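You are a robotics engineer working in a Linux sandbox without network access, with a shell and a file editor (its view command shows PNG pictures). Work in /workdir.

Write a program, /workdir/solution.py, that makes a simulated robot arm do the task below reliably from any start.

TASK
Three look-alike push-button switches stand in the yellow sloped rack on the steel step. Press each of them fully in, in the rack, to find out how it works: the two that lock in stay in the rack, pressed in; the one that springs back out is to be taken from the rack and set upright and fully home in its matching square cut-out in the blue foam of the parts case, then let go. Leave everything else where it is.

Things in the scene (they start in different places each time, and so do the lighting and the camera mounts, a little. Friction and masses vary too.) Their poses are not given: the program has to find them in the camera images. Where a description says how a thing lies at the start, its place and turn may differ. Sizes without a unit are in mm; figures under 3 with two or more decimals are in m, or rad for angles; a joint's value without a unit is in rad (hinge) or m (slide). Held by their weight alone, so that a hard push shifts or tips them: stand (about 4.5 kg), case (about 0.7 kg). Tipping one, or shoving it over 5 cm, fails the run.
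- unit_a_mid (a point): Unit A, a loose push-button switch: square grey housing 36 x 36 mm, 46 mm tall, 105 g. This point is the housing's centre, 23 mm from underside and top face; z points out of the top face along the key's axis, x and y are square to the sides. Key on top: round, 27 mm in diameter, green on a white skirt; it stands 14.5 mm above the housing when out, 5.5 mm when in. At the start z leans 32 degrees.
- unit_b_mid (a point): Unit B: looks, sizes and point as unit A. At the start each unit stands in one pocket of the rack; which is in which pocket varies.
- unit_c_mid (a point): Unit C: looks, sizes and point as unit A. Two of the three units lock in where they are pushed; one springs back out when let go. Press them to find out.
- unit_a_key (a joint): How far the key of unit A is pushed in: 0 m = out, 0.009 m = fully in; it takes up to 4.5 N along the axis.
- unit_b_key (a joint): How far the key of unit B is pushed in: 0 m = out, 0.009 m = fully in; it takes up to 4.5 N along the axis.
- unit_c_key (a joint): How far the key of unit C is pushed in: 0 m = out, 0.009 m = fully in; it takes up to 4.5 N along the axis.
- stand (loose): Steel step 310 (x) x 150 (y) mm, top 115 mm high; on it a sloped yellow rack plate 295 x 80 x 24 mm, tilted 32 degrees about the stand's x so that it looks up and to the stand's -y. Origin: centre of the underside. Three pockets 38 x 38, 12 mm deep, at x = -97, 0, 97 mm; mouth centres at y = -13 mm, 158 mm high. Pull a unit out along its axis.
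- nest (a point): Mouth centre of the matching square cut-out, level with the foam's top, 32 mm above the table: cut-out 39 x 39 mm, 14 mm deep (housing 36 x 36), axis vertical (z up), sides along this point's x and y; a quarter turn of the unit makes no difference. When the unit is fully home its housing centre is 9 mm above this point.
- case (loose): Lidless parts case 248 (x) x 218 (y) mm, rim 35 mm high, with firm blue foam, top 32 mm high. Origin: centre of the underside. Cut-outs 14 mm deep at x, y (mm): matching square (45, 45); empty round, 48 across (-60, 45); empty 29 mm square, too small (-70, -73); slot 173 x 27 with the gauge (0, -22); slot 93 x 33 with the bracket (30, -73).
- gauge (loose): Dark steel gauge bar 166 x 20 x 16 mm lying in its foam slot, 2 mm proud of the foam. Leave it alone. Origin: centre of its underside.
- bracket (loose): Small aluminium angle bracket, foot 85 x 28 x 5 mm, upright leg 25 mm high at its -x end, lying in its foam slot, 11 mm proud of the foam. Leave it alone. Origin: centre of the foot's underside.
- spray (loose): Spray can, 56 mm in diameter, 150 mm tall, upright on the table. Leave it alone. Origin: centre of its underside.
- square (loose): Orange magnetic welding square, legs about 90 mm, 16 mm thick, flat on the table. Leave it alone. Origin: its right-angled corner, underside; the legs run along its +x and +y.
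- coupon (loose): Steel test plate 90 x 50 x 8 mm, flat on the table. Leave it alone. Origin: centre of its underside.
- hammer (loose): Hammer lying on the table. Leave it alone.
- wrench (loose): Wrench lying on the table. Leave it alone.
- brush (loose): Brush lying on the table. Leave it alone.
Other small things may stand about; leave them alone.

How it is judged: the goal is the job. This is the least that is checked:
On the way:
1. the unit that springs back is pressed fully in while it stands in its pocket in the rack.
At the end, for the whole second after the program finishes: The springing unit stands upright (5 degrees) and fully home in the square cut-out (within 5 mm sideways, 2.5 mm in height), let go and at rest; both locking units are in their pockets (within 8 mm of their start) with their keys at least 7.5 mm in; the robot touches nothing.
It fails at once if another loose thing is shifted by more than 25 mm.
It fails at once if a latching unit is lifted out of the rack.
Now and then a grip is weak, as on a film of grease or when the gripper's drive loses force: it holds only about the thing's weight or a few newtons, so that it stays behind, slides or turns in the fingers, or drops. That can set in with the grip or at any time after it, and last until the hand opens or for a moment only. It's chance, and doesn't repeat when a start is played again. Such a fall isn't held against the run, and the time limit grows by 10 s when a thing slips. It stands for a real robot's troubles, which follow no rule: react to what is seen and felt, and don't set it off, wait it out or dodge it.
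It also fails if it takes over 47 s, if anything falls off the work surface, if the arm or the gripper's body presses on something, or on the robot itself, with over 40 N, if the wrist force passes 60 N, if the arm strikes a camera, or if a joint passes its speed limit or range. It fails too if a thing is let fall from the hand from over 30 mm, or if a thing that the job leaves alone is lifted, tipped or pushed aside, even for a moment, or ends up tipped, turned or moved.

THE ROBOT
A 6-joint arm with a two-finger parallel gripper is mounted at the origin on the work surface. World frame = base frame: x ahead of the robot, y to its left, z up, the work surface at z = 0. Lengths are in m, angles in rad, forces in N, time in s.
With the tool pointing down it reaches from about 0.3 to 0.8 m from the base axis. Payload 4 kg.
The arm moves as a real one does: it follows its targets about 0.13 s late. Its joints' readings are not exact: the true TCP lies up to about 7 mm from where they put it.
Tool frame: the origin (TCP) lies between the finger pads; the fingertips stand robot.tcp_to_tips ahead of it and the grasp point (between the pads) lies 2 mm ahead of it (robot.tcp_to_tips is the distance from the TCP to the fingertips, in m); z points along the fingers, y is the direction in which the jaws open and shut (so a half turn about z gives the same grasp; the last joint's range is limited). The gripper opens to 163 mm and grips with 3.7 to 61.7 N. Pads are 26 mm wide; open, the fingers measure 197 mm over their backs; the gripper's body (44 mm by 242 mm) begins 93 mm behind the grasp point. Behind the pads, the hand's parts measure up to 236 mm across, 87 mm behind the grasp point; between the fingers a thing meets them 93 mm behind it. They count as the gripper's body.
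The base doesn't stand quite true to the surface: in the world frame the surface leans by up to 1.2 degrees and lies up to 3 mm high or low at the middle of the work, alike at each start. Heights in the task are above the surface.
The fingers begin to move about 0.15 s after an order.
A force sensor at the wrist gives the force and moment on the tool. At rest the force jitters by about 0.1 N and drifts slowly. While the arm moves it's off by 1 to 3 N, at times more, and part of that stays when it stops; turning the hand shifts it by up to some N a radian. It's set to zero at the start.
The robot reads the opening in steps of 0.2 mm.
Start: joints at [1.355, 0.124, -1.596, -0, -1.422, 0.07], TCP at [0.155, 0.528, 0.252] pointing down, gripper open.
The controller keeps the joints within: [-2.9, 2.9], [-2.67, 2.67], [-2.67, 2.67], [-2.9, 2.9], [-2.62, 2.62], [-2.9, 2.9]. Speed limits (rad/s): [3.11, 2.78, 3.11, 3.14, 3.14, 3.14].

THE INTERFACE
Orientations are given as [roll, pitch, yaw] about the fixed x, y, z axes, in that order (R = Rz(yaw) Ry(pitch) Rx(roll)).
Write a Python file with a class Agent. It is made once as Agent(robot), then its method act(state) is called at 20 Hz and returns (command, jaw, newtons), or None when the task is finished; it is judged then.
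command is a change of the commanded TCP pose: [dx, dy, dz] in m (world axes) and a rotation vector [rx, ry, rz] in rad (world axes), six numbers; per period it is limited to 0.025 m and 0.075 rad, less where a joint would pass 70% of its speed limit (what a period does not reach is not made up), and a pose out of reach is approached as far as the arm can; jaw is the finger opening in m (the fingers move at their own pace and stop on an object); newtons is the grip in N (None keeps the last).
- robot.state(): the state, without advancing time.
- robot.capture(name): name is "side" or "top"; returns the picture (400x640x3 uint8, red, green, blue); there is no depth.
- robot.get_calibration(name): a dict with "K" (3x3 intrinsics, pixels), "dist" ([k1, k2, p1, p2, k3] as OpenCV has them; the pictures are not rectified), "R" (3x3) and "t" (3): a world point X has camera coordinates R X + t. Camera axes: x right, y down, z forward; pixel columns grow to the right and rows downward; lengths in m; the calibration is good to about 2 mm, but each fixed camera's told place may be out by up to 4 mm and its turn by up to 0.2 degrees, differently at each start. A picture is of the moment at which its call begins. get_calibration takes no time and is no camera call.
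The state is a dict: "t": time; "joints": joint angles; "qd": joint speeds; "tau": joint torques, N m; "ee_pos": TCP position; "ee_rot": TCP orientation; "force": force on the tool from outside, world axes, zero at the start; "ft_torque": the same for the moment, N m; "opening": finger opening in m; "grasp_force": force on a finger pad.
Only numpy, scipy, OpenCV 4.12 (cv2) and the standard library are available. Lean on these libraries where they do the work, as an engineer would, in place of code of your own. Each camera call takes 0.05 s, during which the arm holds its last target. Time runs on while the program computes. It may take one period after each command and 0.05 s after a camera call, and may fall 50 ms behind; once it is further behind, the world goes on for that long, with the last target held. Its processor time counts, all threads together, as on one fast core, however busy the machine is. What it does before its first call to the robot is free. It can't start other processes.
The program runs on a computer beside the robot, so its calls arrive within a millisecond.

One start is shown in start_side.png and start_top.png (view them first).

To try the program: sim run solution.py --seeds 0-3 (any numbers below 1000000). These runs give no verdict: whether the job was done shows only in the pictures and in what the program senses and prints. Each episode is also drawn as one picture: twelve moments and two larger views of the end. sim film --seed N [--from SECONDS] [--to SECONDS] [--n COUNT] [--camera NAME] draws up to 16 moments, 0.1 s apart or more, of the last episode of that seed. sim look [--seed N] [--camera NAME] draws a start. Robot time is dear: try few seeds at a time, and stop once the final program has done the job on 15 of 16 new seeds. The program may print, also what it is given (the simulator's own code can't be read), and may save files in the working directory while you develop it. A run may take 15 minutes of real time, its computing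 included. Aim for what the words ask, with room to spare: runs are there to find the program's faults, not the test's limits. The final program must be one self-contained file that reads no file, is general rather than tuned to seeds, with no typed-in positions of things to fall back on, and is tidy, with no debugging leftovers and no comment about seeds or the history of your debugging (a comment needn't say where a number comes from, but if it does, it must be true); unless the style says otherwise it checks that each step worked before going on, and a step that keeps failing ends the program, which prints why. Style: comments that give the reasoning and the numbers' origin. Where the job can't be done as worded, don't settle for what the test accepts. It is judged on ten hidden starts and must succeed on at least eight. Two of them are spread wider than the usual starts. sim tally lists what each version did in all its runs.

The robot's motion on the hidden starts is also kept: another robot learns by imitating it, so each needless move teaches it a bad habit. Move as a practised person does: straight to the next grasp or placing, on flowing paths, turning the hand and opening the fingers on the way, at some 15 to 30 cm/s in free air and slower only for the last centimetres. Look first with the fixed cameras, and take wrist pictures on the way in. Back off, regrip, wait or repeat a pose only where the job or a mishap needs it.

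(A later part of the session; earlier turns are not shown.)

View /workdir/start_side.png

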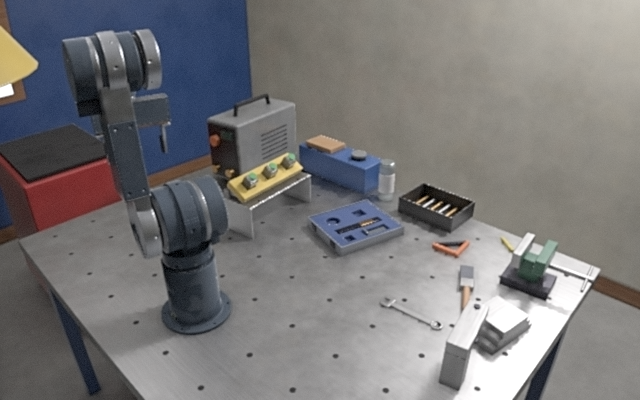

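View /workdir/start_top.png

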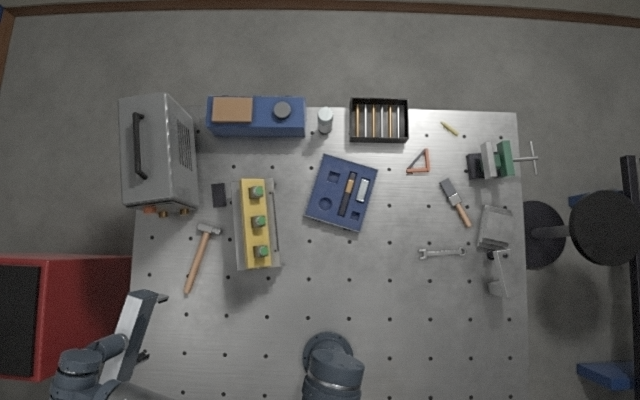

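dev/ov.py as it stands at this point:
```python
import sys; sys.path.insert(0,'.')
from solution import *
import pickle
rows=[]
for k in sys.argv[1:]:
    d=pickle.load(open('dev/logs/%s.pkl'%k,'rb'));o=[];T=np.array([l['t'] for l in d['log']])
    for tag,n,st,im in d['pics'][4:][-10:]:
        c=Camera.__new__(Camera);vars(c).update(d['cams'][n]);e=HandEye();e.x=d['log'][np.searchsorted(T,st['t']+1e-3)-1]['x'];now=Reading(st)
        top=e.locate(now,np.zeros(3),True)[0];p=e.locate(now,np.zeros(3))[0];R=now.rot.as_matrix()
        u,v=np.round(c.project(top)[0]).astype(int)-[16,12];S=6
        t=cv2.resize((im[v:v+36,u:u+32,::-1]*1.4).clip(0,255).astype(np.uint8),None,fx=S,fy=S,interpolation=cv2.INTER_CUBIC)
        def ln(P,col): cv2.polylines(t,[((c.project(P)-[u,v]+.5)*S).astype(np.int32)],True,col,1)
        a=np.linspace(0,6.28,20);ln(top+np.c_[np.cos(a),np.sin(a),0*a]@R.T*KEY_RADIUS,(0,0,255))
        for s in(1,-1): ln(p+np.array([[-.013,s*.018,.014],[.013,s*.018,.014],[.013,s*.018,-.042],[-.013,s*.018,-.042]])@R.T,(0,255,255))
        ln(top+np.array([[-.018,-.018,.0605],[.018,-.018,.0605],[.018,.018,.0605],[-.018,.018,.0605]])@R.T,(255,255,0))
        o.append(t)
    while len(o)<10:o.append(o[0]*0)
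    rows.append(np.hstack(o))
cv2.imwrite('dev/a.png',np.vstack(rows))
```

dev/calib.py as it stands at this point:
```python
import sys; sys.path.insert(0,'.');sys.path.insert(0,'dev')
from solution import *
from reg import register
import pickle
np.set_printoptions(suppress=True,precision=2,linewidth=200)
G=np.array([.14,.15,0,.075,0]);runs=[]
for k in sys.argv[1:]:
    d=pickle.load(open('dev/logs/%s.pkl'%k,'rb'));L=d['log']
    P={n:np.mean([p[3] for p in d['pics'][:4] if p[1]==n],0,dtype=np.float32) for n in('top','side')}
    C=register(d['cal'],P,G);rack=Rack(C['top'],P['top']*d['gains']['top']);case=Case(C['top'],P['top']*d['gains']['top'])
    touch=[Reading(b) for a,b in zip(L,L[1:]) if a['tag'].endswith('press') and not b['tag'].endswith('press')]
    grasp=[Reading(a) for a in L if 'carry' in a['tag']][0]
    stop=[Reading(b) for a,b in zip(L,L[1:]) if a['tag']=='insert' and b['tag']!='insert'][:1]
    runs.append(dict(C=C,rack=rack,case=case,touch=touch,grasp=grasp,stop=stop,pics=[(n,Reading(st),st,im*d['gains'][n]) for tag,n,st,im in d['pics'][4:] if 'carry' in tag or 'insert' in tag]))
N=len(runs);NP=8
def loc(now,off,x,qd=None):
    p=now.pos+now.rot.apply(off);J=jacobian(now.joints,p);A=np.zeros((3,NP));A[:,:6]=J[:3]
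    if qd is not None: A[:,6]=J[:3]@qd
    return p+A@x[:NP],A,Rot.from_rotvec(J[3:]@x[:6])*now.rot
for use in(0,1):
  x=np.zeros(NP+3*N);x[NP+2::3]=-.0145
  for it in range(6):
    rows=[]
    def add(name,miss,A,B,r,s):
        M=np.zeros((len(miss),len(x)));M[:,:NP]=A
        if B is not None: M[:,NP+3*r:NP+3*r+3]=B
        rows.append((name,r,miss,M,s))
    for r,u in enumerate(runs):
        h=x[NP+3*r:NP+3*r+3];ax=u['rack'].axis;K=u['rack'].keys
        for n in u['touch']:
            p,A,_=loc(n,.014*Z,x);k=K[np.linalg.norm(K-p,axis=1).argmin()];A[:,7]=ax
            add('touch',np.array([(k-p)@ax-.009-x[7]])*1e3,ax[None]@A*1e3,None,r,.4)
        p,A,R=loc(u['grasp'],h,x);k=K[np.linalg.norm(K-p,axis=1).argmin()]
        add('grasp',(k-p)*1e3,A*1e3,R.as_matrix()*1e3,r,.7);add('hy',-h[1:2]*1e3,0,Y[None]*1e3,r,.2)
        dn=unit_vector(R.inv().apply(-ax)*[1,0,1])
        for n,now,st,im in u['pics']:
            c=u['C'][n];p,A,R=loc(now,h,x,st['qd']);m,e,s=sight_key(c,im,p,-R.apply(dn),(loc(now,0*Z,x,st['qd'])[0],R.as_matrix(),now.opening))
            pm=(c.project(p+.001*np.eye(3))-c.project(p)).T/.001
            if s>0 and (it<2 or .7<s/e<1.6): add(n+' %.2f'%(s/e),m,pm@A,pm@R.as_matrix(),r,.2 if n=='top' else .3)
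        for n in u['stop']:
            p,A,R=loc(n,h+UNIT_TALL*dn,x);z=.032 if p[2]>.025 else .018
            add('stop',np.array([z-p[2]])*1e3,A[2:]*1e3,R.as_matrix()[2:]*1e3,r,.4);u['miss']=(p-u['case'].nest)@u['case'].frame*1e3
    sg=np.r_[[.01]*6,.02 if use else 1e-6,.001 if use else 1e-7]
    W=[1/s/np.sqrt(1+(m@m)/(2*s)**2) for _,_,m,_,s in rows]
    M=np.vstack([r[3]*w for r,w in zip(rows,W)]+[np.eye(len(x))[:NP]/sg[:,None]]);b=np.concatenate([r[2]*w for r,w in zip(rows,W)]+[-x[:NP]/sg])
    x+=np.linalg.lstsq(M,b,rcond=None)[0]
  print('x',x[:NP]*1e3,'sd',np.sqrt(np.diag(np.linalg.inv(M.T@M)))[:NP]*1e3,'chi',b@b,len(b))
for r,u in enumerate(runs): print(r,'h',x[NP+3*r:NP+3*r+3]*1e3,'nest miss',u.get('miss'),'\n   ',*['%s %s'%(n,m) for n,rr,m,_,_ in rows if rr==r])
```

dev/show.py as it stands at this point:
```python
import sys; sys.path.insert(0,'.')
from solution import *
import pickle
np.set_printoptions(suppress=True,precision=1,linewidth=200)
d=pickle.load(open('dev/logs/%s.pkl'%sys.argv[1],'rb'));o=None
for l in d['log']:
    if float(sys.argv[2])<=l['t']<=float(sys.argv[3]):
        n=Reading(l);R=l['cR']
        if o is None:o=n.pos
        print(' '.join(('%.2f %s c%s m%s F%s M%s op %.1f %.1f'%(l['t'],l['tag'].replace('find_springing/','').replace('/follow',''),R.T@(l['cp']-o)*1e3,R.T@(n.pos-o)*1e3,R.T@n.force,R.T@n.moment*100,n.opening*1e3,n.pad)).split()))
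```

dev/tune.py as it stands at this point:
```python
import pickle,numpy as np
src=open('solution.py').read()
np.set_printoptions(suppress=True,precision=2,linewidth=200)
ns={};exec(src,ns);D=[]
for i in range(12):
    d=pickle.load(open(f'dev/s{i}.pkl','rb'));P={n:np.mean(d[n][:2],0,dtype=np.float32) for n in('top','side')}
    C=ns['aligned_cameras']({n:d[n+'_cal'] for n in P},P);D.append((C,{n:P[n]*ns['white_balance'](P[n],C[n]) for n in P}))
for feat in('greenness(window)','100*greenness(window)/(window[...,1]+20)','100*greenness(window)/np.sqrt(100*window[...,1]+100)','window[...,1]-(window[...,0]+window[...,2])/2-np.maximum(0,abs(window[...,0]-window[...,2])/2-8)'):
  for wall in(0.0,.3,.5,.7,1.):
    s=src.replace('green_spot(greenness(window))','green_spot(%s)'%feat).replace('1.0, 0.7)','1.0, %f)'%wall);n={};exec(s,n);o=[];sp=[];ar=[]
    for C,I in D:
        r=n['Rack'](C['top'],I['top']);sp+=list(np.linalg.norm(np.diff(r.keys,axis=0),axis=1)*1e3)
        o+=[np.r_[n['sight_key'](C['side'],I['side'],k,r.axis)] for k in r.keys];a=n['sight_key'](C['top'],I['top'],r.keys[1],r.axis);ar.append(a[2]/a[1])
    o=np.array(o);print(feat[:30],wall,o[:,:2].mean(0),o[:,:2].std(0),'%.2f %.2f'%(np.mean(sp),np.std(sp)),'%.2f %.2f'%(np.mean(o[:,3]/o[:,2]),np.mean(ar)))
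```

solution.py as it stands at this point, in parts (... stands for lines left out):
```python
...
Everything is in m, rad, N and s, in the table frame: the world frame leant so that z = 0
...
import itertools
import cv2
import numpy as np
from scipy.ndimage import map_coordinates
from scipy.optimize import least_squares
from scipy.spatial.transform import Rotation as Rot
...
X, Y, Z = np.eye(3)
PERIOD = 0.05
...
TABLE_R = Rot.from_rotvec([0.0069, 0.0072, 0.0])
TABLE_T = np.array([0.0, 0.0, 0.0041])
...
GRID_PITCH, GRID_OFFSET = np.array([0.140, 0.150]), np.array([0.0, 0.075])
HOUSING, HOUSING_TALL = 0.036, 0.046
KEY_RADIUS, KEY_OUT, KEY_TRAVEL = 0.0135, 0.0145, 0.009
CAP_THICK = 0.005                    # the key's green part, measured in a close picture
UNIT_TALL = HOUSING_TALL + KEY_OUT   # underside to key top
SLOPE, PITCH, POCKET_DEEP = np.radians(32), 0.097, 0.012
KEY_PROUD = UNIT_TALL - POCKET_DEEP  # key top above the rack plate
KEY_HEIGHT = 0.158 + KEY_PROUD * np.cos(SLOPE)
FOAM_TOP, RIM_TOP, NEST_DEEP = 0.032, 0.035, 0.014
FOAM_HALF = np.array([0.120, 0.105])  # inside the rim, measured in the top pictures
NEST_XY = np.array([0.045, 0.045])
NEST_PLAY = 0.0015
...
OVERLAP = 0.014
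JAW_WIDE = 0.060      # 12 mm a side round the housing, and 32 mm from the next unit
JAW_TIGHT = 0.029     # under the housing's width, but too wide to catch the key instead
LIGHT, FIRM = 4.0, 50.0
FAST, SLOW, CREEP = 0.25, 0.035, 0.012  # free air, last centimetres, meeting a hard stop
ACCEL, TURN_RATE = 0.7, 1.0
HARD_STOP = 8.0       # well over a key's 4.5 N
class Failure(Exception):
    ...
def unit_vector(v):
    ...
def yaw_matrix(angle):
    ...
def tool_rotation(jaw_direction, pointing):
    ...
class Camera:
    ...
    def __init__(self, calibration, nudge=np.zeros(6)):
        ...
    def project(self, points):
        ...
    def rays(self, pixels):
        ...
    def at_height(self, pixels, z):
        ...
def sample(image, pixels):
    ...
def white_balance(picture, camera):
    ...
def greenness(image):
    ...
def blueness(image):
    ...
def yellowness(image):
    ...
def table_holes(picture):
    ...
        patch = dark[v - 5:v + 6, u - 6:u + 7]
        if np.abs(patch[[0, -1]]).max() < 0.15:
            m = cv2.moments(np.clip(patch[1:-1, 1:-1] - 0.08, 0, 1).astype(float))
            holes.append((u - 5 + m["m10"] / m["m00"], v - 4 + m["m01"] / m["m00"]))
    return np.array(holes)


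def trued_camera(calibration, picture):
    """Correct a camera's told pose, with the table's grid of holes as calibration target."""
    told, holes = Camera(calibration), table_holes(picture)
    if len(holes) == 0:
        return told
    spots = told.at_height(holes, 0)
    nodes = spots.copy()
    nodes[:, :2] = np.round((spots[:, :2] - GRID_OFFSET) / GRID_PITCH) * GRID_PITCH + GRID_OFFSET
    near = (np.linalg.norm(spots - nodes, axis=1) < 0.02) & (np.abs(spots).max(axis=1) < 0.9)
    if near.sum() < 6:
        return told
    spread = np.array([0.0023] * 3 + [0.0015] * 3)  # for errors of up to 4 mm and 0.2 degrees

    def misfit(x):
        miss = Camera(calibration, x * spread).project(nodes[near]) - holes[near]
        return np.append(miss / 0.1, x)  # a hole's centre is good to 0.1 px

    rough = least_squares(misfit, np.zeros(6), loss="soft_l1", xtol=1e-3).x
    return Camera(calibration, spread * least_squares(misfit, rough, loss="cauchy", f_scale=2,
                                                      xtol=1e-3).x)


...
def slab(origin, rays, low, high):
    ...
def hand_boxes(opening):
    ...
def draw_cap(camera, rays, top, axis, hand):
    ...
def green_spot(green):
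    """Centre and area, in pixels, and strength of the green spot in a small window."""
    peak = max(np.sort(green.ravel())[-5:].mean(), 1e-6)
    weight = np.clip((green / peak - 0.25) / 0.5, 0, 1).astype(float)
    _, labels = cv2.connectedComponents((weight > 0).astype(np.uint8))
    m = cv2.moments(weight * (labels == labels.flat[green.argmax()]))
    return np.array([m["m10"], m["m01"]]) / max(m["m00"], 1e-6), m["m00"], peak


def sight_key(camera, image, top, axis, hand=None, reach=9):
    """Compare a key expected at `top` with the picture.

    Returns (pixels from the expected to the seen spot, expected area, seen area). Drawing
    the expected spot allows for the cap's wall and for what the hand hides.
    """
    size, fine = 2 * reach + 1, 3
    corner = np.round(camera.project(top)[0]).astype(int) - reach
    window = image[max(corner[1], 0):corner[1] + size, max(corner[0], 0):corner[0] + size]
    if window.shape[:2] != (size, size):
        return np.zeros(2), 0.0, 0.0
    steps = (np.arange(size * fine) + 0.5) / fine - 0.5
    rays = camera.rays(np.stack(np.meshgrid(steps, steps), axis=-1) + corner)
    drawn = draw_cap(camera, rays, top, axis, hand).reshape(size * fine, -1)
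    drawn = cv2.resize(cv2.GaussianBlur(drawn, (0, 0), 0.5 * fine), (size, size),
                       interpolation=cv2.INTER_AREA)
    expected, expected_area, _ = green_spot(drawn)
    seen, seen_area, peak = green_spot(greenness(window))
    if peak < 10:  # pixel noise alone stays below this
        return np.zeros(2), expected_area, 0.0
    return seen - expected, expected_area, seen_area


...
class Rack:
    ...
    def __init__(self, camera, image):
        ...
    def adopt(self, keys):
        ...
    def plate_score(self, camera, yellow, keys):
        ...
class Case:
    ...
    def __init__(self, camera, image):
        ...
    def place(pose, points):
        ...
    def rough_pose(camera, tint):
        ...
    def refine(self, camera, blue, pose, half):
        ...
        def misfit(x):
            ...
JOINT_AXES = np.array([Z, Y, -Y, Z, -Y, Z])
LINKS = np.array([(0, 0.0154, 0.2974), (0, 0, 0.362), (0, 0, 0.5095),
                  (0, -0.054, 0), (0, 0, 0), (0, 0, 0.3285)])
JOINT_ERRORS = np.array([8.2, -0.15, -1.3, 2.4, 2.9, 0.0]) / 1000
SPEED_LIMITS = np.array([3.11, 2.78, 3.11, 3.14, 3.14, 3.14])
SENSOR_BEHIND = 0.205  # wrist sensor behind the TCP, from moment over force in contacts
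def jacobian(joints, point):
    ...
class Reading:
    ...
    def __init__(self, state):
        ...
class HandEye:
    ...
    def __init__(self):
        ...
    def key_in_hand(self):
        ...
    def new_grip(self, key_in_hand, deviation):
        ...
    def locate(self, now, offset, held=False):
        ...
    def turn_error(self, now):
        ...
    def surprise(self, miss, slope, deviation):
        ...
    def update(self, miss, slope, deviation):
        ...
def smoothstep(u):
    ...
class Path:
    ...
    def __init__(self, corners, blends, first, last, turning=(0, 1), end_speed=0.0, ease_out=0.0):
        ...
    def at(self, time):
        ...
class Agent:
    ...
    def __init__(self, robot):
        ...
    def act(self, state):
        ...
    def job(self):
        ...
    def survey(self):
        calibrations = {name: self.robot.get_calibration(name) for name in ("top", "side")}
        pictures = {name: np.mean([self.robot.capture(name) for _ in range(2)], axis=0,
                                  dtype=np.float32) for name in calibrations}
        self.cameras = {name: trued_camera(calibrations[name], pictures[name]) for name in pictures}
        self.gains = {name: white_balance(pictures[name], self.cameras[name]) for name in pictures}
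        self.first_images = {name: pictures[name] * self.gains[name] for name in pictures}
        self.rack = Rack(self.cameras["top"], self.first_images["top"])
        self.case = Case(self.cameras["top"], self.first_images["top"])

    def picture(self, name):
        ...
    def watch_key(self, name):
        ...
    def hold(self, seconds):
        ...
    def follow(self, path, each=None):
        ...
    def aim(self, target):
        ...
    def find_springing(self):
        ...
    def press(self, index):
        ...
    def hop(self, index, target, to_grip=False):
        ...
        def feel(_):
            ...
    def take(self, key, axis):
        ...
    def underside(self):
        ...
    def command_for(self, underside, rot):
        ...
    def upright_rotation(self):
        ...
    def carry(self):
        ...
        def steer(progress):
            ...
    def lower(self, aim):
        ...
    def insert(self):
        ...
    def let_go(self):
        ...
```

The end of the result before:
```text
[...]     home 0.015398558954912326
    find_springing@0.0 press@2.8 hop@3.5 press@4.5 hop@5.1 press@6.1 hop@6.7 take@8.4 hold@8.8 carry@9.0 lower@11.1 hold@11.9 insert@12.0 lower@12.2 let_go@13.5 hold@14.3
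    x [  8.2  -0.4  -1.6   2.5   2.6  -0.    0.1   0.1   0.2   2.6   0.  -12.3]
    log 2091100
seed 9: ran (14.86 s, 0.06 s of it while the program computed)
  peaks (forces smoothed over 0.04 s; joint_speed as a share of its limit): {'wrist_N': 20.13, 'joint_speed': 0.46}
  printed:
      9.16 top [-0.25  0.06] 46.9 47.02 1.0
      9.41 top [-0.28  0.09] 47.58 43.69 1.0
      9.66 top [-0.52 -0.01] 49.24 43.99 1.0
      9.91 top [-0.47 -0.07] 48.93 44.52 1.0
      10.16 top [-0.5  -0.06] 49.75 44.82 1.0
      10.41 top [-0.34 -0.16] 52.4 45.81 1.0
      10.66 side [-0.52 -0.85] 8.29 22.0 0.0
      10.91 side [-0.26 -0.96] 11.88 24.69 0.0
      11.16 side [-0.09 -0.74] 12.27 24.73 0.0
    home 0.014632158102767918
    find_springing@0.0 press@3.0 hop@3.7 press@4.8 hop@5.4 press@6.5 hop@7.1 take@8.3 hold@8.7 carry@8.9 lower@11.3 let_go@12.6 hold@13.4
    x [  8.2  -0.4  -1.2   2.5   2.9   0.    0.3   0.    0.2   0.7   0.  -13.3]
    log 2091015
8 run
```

```bash
cd /workdir; python3 - <<'E'
s=open('dev/calib.py').read()
s=s.replace("a['tag']=='insert' and b['tag']!='insert'","a['tag'].endswith('lower') and not b['tag'].endswith('lower') or a['tag']=='insert' and b['tag']=='insert/hold'")
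s=s.replace("NP=8","NP=14").replace("    return p+A@x[:NP]","    A[:,8:14]=J[:3]*now.dir\n    return p+A@x[:NP]")
s=s.replace("N=len(runs)","""    T=np.array([l['t'] for l in L]);Q=np.array([l['joints'] for l in L]);Dr=np.zeros_like(Q)
    for i in range(1,len(Q)): Dr[i]=np.clip(Dr[i-1]+(Q[i]-Q[i-1])/.001,-1,1)
    u=runs[-1]
    for n in u['touch']+[u['grasp']]+u['stop']+[p[1] for p in u['pics']]: n.dir=Dr[abs(T-n.time).argmin()]
N=len(runs)""")
s=s.replace("for use in(0,1):","for use in(0,2,3,1):").replace("sg=np.r_[[.01]*6,.02 if use else 1e-6,.001 if use else 1e-7]","sg=np.r_[[.01]*5,.001,.02 if use&1 else 1e-6,1e-7,[.002 if use&2 else 1e-7]*6]").replace("x[NP+2::3]=-.0145","x[NP+2::3]=-.0145;x[0]=.008")
s=s.replace("(it<2 or .7<s/e<1.6)","(.8<s/e<1.25 if n=='top' else e>20)")
open('dev/calib.py','w').write(s)
E
python3 dev/calib.py 2089510 2089517 2089435 2089395 2090723 2090850 2091100 2091015 0 1| sed 's/  */ /g'
cat > dev/lever.py <<'E'
import sys; sys.path.insert(0,'.')
from solution import *
import pickle,glob
np.set_printoptions(suppress=True,precision=1)
for f in sorted(glob.glob('dev/logs/*.pkl')):
    L=[l for l in pickle.load(open(f,'rb'))['log'] if 'insert' in l['tag'] or 'let_go'==l['tag']]
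    R=L[0]['cR'];F=np.array([Reading(l).force@R for l in L]);M=np.array([Reading(l).moment@R for l in L]);i=np.argmax(F[:,2]<-4)
    F-=F[i-5:i-1].mean(0);M-=M[i-5:i-1].mean(0);k=(F[:,2]<-4)&(np.arange(len(F))<i+8)
    s=least_squares(lambda r:(np.cross(r,F[k])-M[k]).ravel(),[0,0,.2]);print(f,k.sum(),s.x*1e3,np.sqrt(np.diag(np.linalg.inv(s.jac.T@s.jac)))*25)
E
python3 dev/lever.py; python3 dev/ov.py 2089510 2089517 2089435 2090850 2091100 2091015
```

View /workdir/dev/a.png

```text
x [ 9.58 -1.8 -1.87 2.25 4.09 0.01 -0. 0. -0. -0. 0. -0. -0. -0. ] sd [0.74 0.99 1.1 1.91 1.4 1. 0. 0. 0. 0. 0. 0. 0. 0. ] chi 102.74186148023391 222
x [ 9.72 -0.92 -1.91 0.65 4.31 0.01 -0. -0. -0.75 -0.15 -0.09 -1.53 -0.76 -0.03] sd [0.74 1.01 1.12 1.97 1.42 1. 0. 0. 0.25 0.24 0.27 0.38 0.44 2. ] chi 81.53253412564456 222
x [ 9.26 -0.5 -1.09 0.45 3.36 0. -2.94 -0. -0.52 -0.11 0.32 -0.9 -0.44 -0.05] sd [0.78 1.03 1.15 2. 1.47 1. 1.01 0. 0.26 0.24 0.3 0.45 0.45 2. ] chi 74.4010371506959 220
x [ 8.38 -0.33 -1.08 2.2 3.55 -0. -4.5 -0. -0. -0. 0. -0. -0. 0. ] sd [0.72 1.02 1.12 1.92 1.42 1. 0.7 0. 0. 0. 0. 0. 0. 0. ] chi 83.45694673775918 220
0 h [ 1.31 0.21 -13.99] nest miss [ -0.97 0.22 -13.98] 
 touch [0.] touch [0.24] touch [0.2] grasp [-0.53 -0.99 -0.49] hy [-0.21] top 0.97 [ 0.05 -0.16] top 0.89 [ 0.04 -0.18] top 0.91 [-0.02 -0.15] top 0.90 [-0.12 -0.17] top 0.87 [-0.26 -0.07] stop [-0.02]
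1 h [ -0.18 -0.19 -14.11] nest miss [ 0.04 0.2 -14.22] 
 touch [-0.26] touch [-0.14] touch [0.04] grasp [ 0.22 -0.36 -0.14] hy [0.19] top 0.97 [-0.25 0.05] top 0.96 [-0.01 -0.09] top 0.96 [0.19 0.1 ] top 0.94 [0.2 0.47] top 0.97 [0.01 0.09] top 1.00 [-0.08 0.05] top 0.92 [0.04 0.37] stop [0.22]
2 h [ -0.01 -0.04 -12.64] nest miss [ 0.26 -0.43 -14.5 ] 
 touch [-0.41] touch [-0.47] touch [-0.56] grasp [-0.25 0.38 0.1 ] hy [0.04] top 1.06 [0.14 0.17] top 0.98 [-0.1 -0.02] top 0.97 [-0.42 -0.21] side 1.13 [0.21 0.54] side 1.27 [0.27 0.44] stop [0.5]
3 h [ 0.28 -0.08 -14.68] nest miss [ -0.28 -0.37 -14.21] 
 touch [-0.29] touch [-0.] touch [-0.41] grasp [ 0.07 -0.27 -0.21] hy [0.08] top 1.17 [ 0.14 -0.01] top 1.06 [-0.02 -0.04] top 1.03 [ 0.08 -0.01] top 1.04 [-0.08 0.08] top 1.07 [-0.24 0.18] top 0.99 [-0.15 0.02] top 0.98 [0.09 0.16] stop [0.21]
4 h [ 0.88 0.03 -14.88] nest miss [ -0.22 -0.01 -14.08] 
 touch [0.03] touch [0.14] touch [-0.08] grasp [ 0.1 -0.83 -0.45] hy [-0.03] top 0.97 [ 0.14 -0.3 ] top 0.99 [-0.03 -0.03] top 0.94 [-0.18 0.02] top 0.97 [0.01 0.05] top 0.92 [ 0.1 -0.01] top 0.88 [-0.31 0.12] side 1.84 [-0.02 -0.35] side 1.45 [0.01 0.32] stop [0.08]
5 h [ 1.18 0.12 -13.89] nest miss [ -0.49 0.13 -14.09] 
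 touch [0.24] touch [0.05] touch [-0.31] grasp [-0.66 -0.1 -1.02] hy [-0.11] top 0.90 [-0.25 -0.06] top 0.90 [-0.12 0.01] top 0.82 [ 0.02 -0.01] top 0.82 [ 0.09 -0.05] top 0.83 [ 0.01 -0.37] top 0.87 [ 0.19 -0.22] stop [0.09]
6 h [ 2.72 -0.09 -13.72] nest miss [ 0.64 0.31 -0.21] 
 touch [0.07] touch [0.19] touch [0.03] grasp [-0.3 -1.45 -1.42] hy [0.09] top 0.98 [ 0.31 -0.07] top 0.90 [-0.12 0.15] top 0.89 [0.02 0.15] top 0.92 [-0.49 -0.23] top 0.83 [-0.43 0.37] stop [0.21]
7 h [ 0.33 -0.01 -13.98] nest miss [ -0.67 0.06 -14.12] 
 touch [0.22] touch [0.31] touch [0.35] grasp [ 0.15 -1.05 -0.34] hy [0.01] top 1.00 [ 0.1 -0.01] top 0.91 [0.06 0. ] top 0.88 [-0.03 -0.05] top 0.91 [-0.1 0.06] top 0.91 [-0.15 0.05] top 0.88 [-0.1 0.02] stop [0.12]
8 h [ -3.58 0.32 -14.49] nest miss None 
 touch [-0.] touch [0.3] touch [0.17] grasp [-1.01 0.49 -0.48] hy [-0.31] top 0.96 [ 0.07 -0.04] top 0.90 [ 0.08 -0.08] top 0.92 [-0.01 -0.16] top 0.88 [-0.19 -0.38] top 0.88 [-0.08 -0.29] top 0.94 [ 0.22 -0.2 ] side 1.13 [ 0.2 -0.03] side 1.21 [-0.28 -0.03]
9 h [ -5.41 -0.1 -13.24] nest miss None 
 touch [-0.12] touch [-0.04] touch [0.01] grasp [-1.1 -0.73 0.18] hy [0.1] top 1.05 [ 0.15 -0.18] top 0.94 [ 0.03 -0.08] top 0.93 [ 0.07 -0.03] top 0.94 [-0.02 0.11] top 0.92 [-0.11 0.06] side 1.43 [-0.28 -0.1 ] side 1.27 [-0.21 0.37]
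dev/logs/0.pkl 4 [ -9.5  16.4 273.2] [ 2.4  4.9 20.6]
dev/logs/1.pkl 4 [  0.1 -13.3 167.4] [1.5 2.2 8.9]
dev/logs/2.pkl 7 [  3.   17.  237.7] [ 0.7  4.  14.8]
dev/logs/2089395.pkl 4 [ 10.2 -30.9  92.9] [ 3.6 12.6 46.1]
dev/logs/2089435.pkl 4 [  1.5 -38.4 100.9] [ 1.3  4.2 19.1]
dev/logs/2089510.pkl 4 [ 13.3 -24.  113. ] [ 2.6  4.8 21.2]
dev/logs/2089517.pkl 4 [  2.9  -2.1 203.3] [ 2.9  6.9 24.9]
dev/logs/2090723.pkl 4 [-11.6 -11.4 184.7] [ 2.   6.9 20.8]
dev/logs/2090850.pkl 4 [ 24.  -47.6  11.3] [ 4.1  6.6 36.8]
dev/logs/2091015.pkl 4 [ 12.8 -23.8 147. ] [ 1.9 10.5 55.7]
dev/logs/2091100.pkl 7 [-33.3  13.6 327.8] [ 3.5  2.1 15.4]
dev/logs/3.pkl 7 [-23.5  11.2 239.7] [ 4.7  4.6 22. ]
dev/logs/4.pkl 7 [-13.8   2.9 228.6] [1.2 1.1 6. ]
dev/logs/5.pkl 1 [-49.5  -0.9 395.7] [1.7e+08 6.4e+07 8.4e+08]
```

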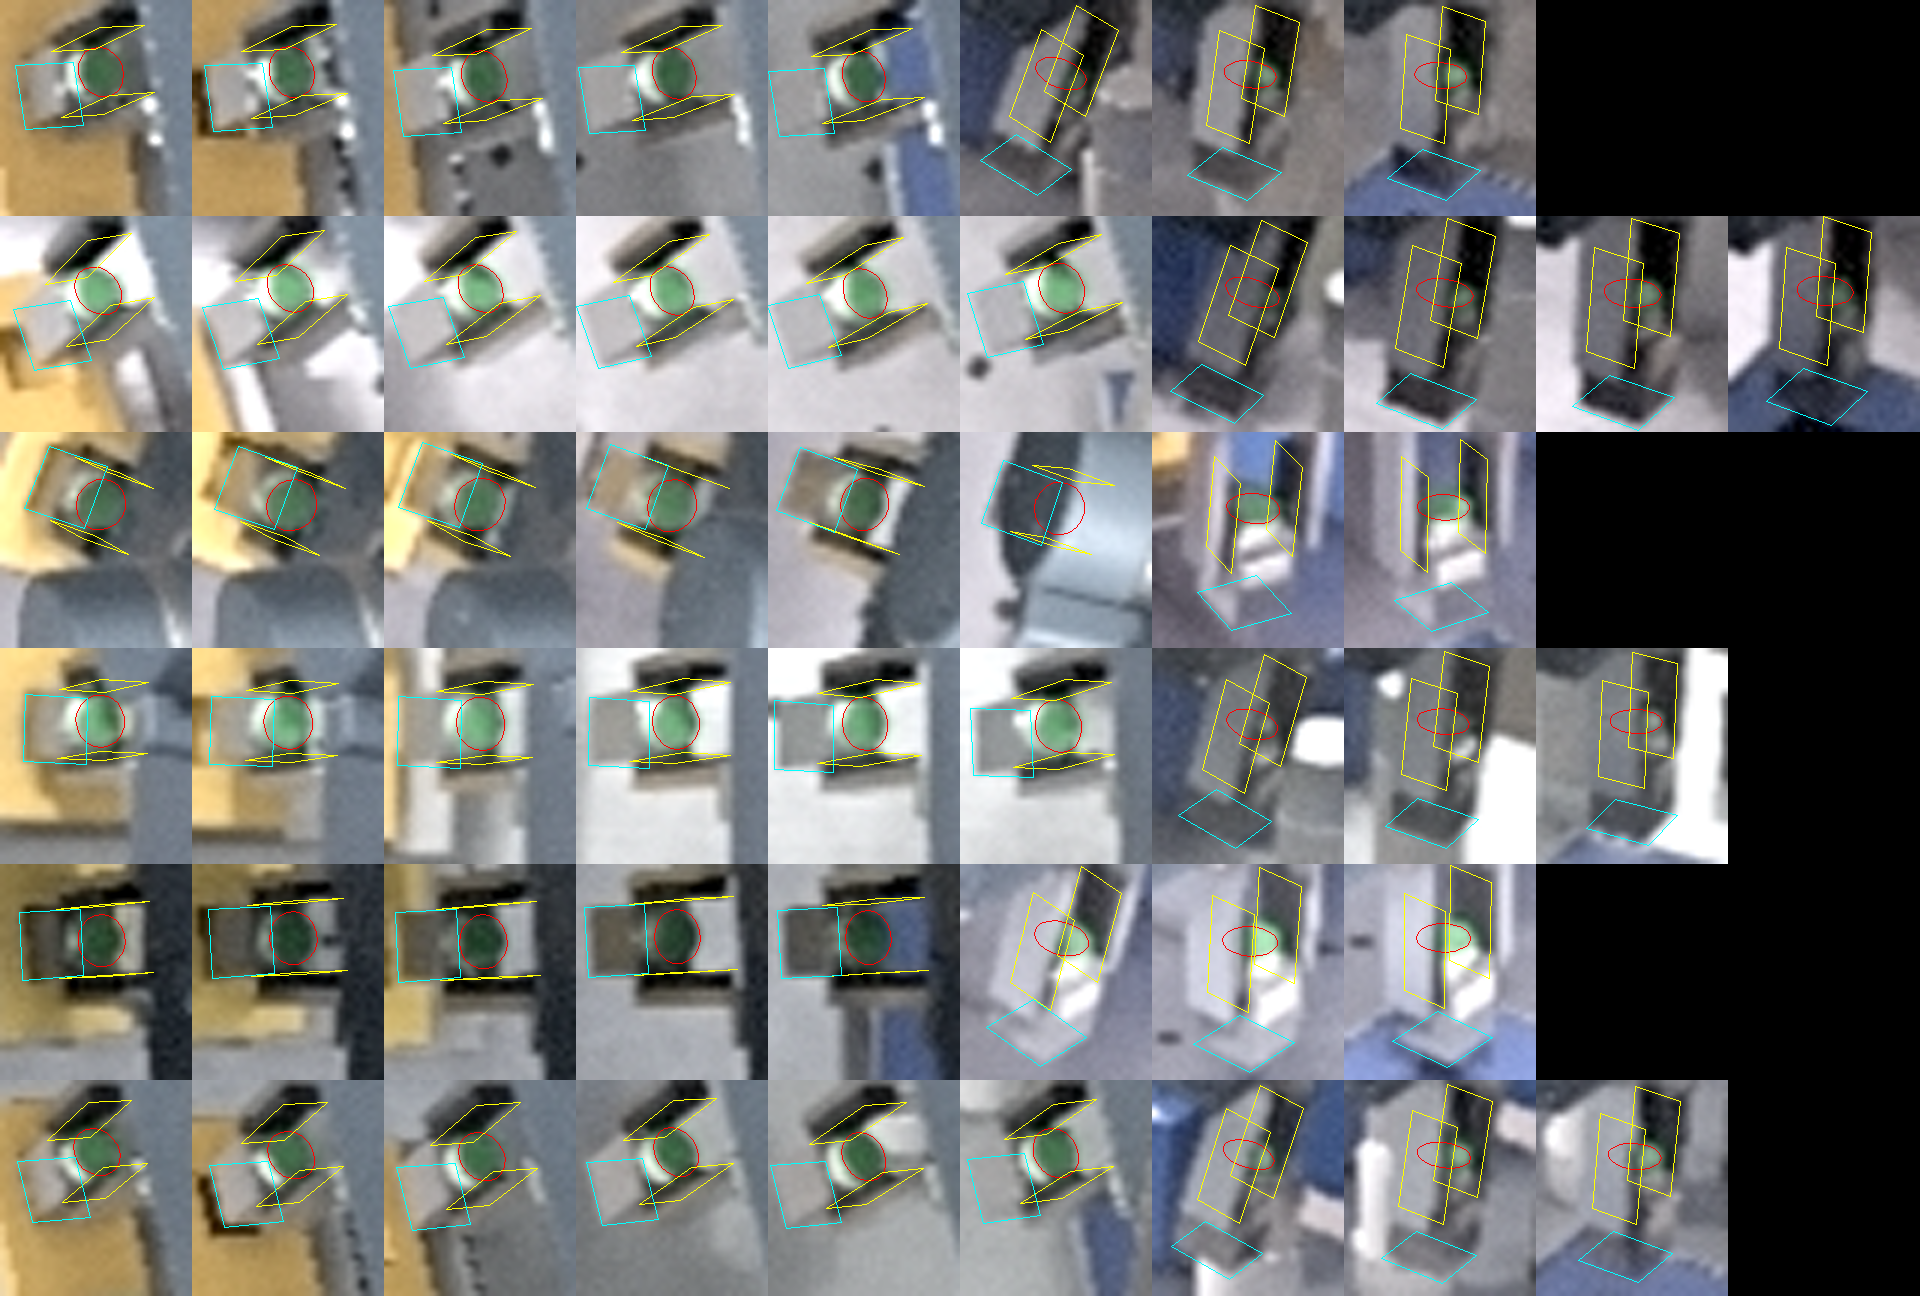

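```bash
cd /workdir; cat > dev/tune2.py <<'E'
import pickle,numpy as np,sys
src=open('solution.py').read()
np.set_printoptions(suppress=True,precision=1,linewidth=200)
ns={};exec(src,ns);D=[]
for k in "2089510 2089517 2089435 2089395 2090723 2090850 2091100 2091015 0 1 4 3 2 5".split():
    d=pickle.load(open('dev/logs/%s.pkl'%k,'rb'));P=np.mean([p[3] for p in d['pics'][:2]],0,dtype=np.float32)
    D.append((d,ns['trued_camera'](d['cal']['top'],P),P*d['gains']['top']))
for feat,lo in(('greenness(window)',.25),('greenness(window)',.5),('100*greenness(window)/(window[...,1]+10)',.25),('100*greenness(window)/(window[...,1]+10)',.45),('3*(greenness(window)-.1*window[...,1])',.25)):
    s=src.replace('green_spot(greenness(window))','green_spot(%s)'%feat).replace('peak - 0.25','peak - %f'%lo);n={};exec(s,n);o=[];r0=[]
    for d,c,I in D:
        r=n['Rack'](c,I);e=n['HandEye']();e.x[:6]=np.array([8.4,-.3,-1.1,2.2,3.5,0])/1e3;g=n['Reading']([l for l in d['log'] if 'carry' in l['tag']][0])
        p=e.locate(g,np.zeros(3))[0];k=r.keys[np.linalg.norm(r.keys-p,axis=1).argmin()];h=g.rot.inv().apply(k-p);r0.append(h[1]*1e3);e.x[9:]=h*[1,0,1];v=[]
        for tag,nm,st,im in d['pics'][4:]:
            if nm!='top':continue
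            now=n['Reading'](st);now.pos=now.pos-n['jacobian'](now.joints,now.pos)[:3]@st['qd']*.003;top=e.locate(now,np.zeros(3),True)[0];R=now.rot
            m,ex,se=n['sight_key'](c,im*d['gains']['top'],top,-R.apply([0,0,1]),(e.locate(now,np.zeros(3))[0],R.as_matrix(),now.opening))
            pm=(c.project(top+R.as_matrix().T*.001)-c.project(top)).T
            if se>0 and .7<se/ex<1.3: v.append(np.linalg.solve(pm[:,:2],m))
        o.append(np.median(v,0))
    o=np.array(o);print(feat,lo,'\n dx',o[:,0],o[:,0].mean().round(2),o[:,0].std().round(2),'\n dy',o[:,1],'\n hy',np.array(r0))
E
python3 dev/tune2.py; python3 dev/show.py 2091100 8.4 9.6;  python3 dev/show.py 2091100 11.7 13.0
```

```text
greenness(window) 0.25 
 dx [ 1.5  0.9 -0.2  0.4  1.2  0.6  2.2  1.9 -0.1  0.3  1.6  2.1  0.6  0.8] 0.99 0.76 
 dy [ 0.7 -0.3 -0.4 -0.1 -0.2  0.3 -0.5 -0.2  0.8 -0.1  0.4 -0.8 -0.4 -0.7] 
 hy [-0.5 -0.1 -0.3 -0.   0.2 -0.5 -0.5 -0.1 -0.7 -1.3 -0.9 -2.   1.1 -0.1]
8.41 take c[0.1 0.7 3.9] m[0. 0. 0.] F[-1.5 1.1 2.3] M[ -2.1 -43.2 -2.2] op 60.0 0.0
8.46 take c[0.1 0.7 3.9] m[ 0. -0.2 2.9] F[-1.3 1.4 2.2] M[ -0.1 -43.3 -2. ] op 60.0 0.0
8.51 take c[0.1 0.7 3.9] m[0.2 0. 3.9] F[-0.9 0.5 1.5] M[ -0.9 -45.4 -2. ] op 60.0 0.0
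8.56 take c[0.1 0.7 3.9] m[0.4 0.4 4. ] F[-0.9 0.5 1.1] M[ -1.4 -43.6 -3.5] op 60.0 0.0
8.61 take c[0.1 0.7 3.9] m[0.4 0.7 4. ] F[-0.8 0.8 0.7] M[ -2.3 -43.5 -2.9] op 55.7 0.0
8.66 take c[0.1 0.7 3.9] m[0.4 0.8 4. ] F[-0.9 0.7 0.8] M[ -0.3 -42.4 -2.4] op 47.9 0.0
8.71 take c[0.1 0.7 3.9] m[0.4 0.8 4. ] F[-1.5 0.2 -0.3] M[ 39.9 -55.2 -0.6] op 38.6 1.4
8.76 take/hold c[0.1 0.7 3.9] m[0.4 0.9 4. ] F[-1.5 0.8 2.1] M[ -1.2 -52.5 -3. ] op 36.0 4.0
8.81 take/hold c[0.1 0.7 3.9] m[0.5 1. 3.9] F[-1.5 1. 1.9] M[ -2. -56.2 -2.7] op 35.7 50.0
8.86 take/hold c[0.1 0.7 3.9] m[0.6 1. 3.7] F[-1.5 0.9 1.7] M[ -1.3 -55.8 -3.5] op 35.7 50.0
8.91 take/hold c[0.1 0.7 3.9] m[0.7 1.1 3.6] F[-1.6 1.1 1.9] M[ -0.8 -55.3 -2.5] op 35.7 50.0
8.96 carry c[0.1 0.7 2.7] m[0.8 1.1 3.5] F[-1.8 0.4 1.8] M[ 18.2 -57.4 -0.2] op 35.7 50.0
9.01 carry c[0.1 0.7 0.4] m[0.8 1.1 3.4] F[-1.6 0.9 1.8] M[ 0.2 -56.3 -2.6] op 35.7 50.0
9.06 carry c[ 0.1 0.7 -3. ] m[0.9 1.1 3.3] F[-1.6 0.5 1.8] M[ 10.1 -56.1 -1.2] op 35.7 50.0
9.11 carry c[ 0.1 0.7 -6.5] m[1. 1. 3.1] F[-1.7 1.1 1.6] M[ -0.7 -55.2 -1.4] op 35.7 50.0
9.16 carry c[ 0.1 0.7 -10. ] m[1.2 0.1 2.4] F[-2.1 0.8 2. ] M[ -2.4 -56.1 -3.2] op 35.7 50.0
9.21 carry c[ 0.1 0.7 -17.6] m[ 1.4 -0.7 0.6] F[-2. 4. 3.4] M[-83.1 -56.2 3.3] op 35.7 50.0
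9.31 carry c[ -0.1 0.7 -23.3] m[ 2.2 -0.4 -6.2] F[-1.7 1.2 1.9] M[ -0.9 -78.7 -0.9] op 35.7 50.0
9.36 carry c[ -1.4 0.7 -30.6] m[ 2.1 0. -10.1] F[-0.6 1.3 2.2] M[ -3.8 -55.5 -3.2] op 35.7 50.0
9.41 carry c[ -4.4 0.7 -38. ] m[ 1.8 -0.1 -14.9] F[-2. 1.5 2.8] M[ -1.2 -55.3 -3.6] op 35.7 50.0
9.46 carry c[-15. 0.7 -50.2] m[ 1.3 0. -21. ] F[-1.6 -0.1 3.4] M[ 0.6 -53.3 -1.6] op 35.7 50.0
9.56 carry c[-23.1 0.8 -55.5] m[ -1.4 1.3 -34.5] F[-0.3 0.3 1.3] M[ -3.5 -49.8 -1.5] op 35.7 50.0
11.71 insert/lower c[-0.7 -0.5 3.3] m[0. 0. 0.] F[-0.4 0.7 1.1] M[-0.5 -1.6 -0.3] op 35.7 50.0
11.76 insert/lower c[-0.7 -0.5 3.9] m[ 0. -0. 0.6] F[-0.1 1. 0.7] M[ 0.5 -0.2 -2.3] op 35.7 50.0
11.81 insert/lower c[-0.7 -0.5 4.5] m[ 0. -0.1 1.3] F[-0.6 0.8 0.5] M[-0.5 -1.3 -1.5] op 35.7 50.0
11.86 insert/hold c[-0.7 -0.5 4.5] m[ 0. -0.1 1.9] F[ 1.3 0.2 -6.4] M[20.3 27.3 -0.9] op 35.7 50.0
11.91 insert/hold c[-0.7 -0.5 4.5] m[ 0. -0.1 2.2] F[ 3.2 -0.8 -15.3] M[40.3 65.9 1.4] op 35.7 50.0
11.96 insert c[-0.7 -0.5 2.7] m[ 0. -0. 2.3] F[ 4.1 -1.5 -18.4] M[57.4 78.2 2. ] op 35.7 50.0
12.01 insert c[-0.7 -0.5 1. ] m[-0. -0. 2.3] F[ 3.8 -2. -18.1] M[63. 76.4 2.6] op 35.7 50.0
12.06 insert c[-0.7 -0.5 -0.8] m[-0. -0. 2.3] F[ 3.9 -1.7 -17.8] M[61.6 75.2 1.1] op 35.7 50.0
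12.11 insert c[-0.7 -0.5 -2.5] m[-0. -0. 2.3] F[ 3.7 -1.5 -16.8] M[59.2 67.7 1.3] op 35.7 50.0
12.16 insert c[-0.7 -0.5 -4.3] m[ 0. -0.1 2.1] F[ 1. 1.4 -6.1] M[-29.9 12.4 -3.2] op 35.7 50.0
12.21 insert/lower c[ 2.2 -0.2 -2.5] m[ 0.1 -0.7 1.6] F[-0.3 0.8 1.4] M[-1.8 -1.9 -1.5] op 35.7 50.0
12.26 insert/lower c[ 2.2 -0.2 -1.9] m[ 0.3 -1.9 0.7] F[-0.3 0.1 0.5] M[ 1.1 -0.6 -1.7] op 35.7 50.0
12.31 insert/lower c[ 2.4 0.1 -1.3] m[ 0.7 -2.2 -0.3] F[-0.1 0.6 0.5] M[ 4.2 -1.5 -1.6] op 35.7 50.0
12.36 insert/lower c[ 2.5 0.4 -0.7] m[ 1.5 -1.7 -1. ] F[-0.1 1.1 0.5] M[ 0.1 -0.6 -0.9] op 35.7 50.0
12.41 insert/lower c[ 2.5 0.6 -0.1] m[ 2.3 -1.4 -1.3] F[-0.8 1.1 0.8] M[-2.5 -0.8 -1.8] op 35.7 50.0
12.46 insert/lower c[2.3 0.7 0.5] m[ 2.8 -1.2 -1.3] F[-0.3 1.2 0.6] M[-0.4 -0.7 -0.8] op 35.7 50.0
12.51 insert/lower c[2.2 0.9 1.1] m[ 3.1 -1.2 -1.3] F[-0.2 0.9 1.1] M[ 1.4 -1.8 -2.3] op 35.7 50.0
12.56 insert/lower c[2. 1. 1.7] m[ 3.1 -0.9 -1.2] F[-0.1 0.6 1.2] M[ 2.7 0.5 -1.7] op 35.7 50.0
12.61 insert/lower c[1.9 1. 2.3] m[ 3. -0.2 -1. ] F[-0.4 0.7 1.2] M[-1. -0.1 -0.8] op 35.7 50.0
12.66 insert/lower c[1.8 0.9 2.9] m[ 2.9 0.5 -0.5] F[-0.4 0.6 0.7] M[-0.6 -1.7 -1.3] op 35.7 50.0
12.71 insert/lower c[1.7 0.8 3.5] m[2.8 0.8 0.1] F[-0.3 0.7 1.1] M[-1.1 -2. -2.3] op 35.7 50.0
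12.76 insert/lower c[1.7 0.8 4.1] m[2.8 0.9 0.9] F[-0.1 1. 1. ] M[-0.3 -0.8 -1.9] op 35.7 50.0
12.81 insert/lower c[1.7 0.8 4.7] m[2.7 1.1 1.6] F[-0.2 1. 0.9] M[ 0.1 -1.2 -0.7] op 35.7 50.0
12.86 insert/lower c[1.7 0.8 5.3] m[2.7 1.3 2.1] F[-0.7 1.2 1. ] M[-0.2 -1.8 -2.5] op 35.7 50.0
12.91 insert/lower c[1.7 0.8 7. ] m[2.6 1.5 2.5] F[-0.2 -0.2 1.3] M[32.5 -1.2 -2.3] op 35.7 50.0
12.96 insert/lower c[1.7 0.8 8.8] m[2.6 1.6 2.9] F[-0.3 -1. 0.7] M[47.4 -1.4 -2.1] op 35.7 50.0
numpy/_core/fromnumeric.py:3860: RuntimeWarning: Mean of empty slice.
  return _methods._mean(a, axis=axis, dtype=dtype,
numpy/_core/_methods.py:144: RuntimeWarning: invalid value encountered in scalar divide
  ret = ret.dtype.type(ret / rcount)
Traceback (most recent call last):
  File "/workdir/dev/tune2.py", line 20, in <module>
    o=np.array(o);print(feat,lo,'\n dx',o[:,0],o[:,0].mean().round(2),o[:,0].std().round(2),'\n dy',o[:,1],'\n hy',np.array(r0))
ValueError: setting an array element with a sequence. The requested array has an inhomogeneous shape after 1 dimensions. The detected shape was (14,) + inhomogeneous part.
```

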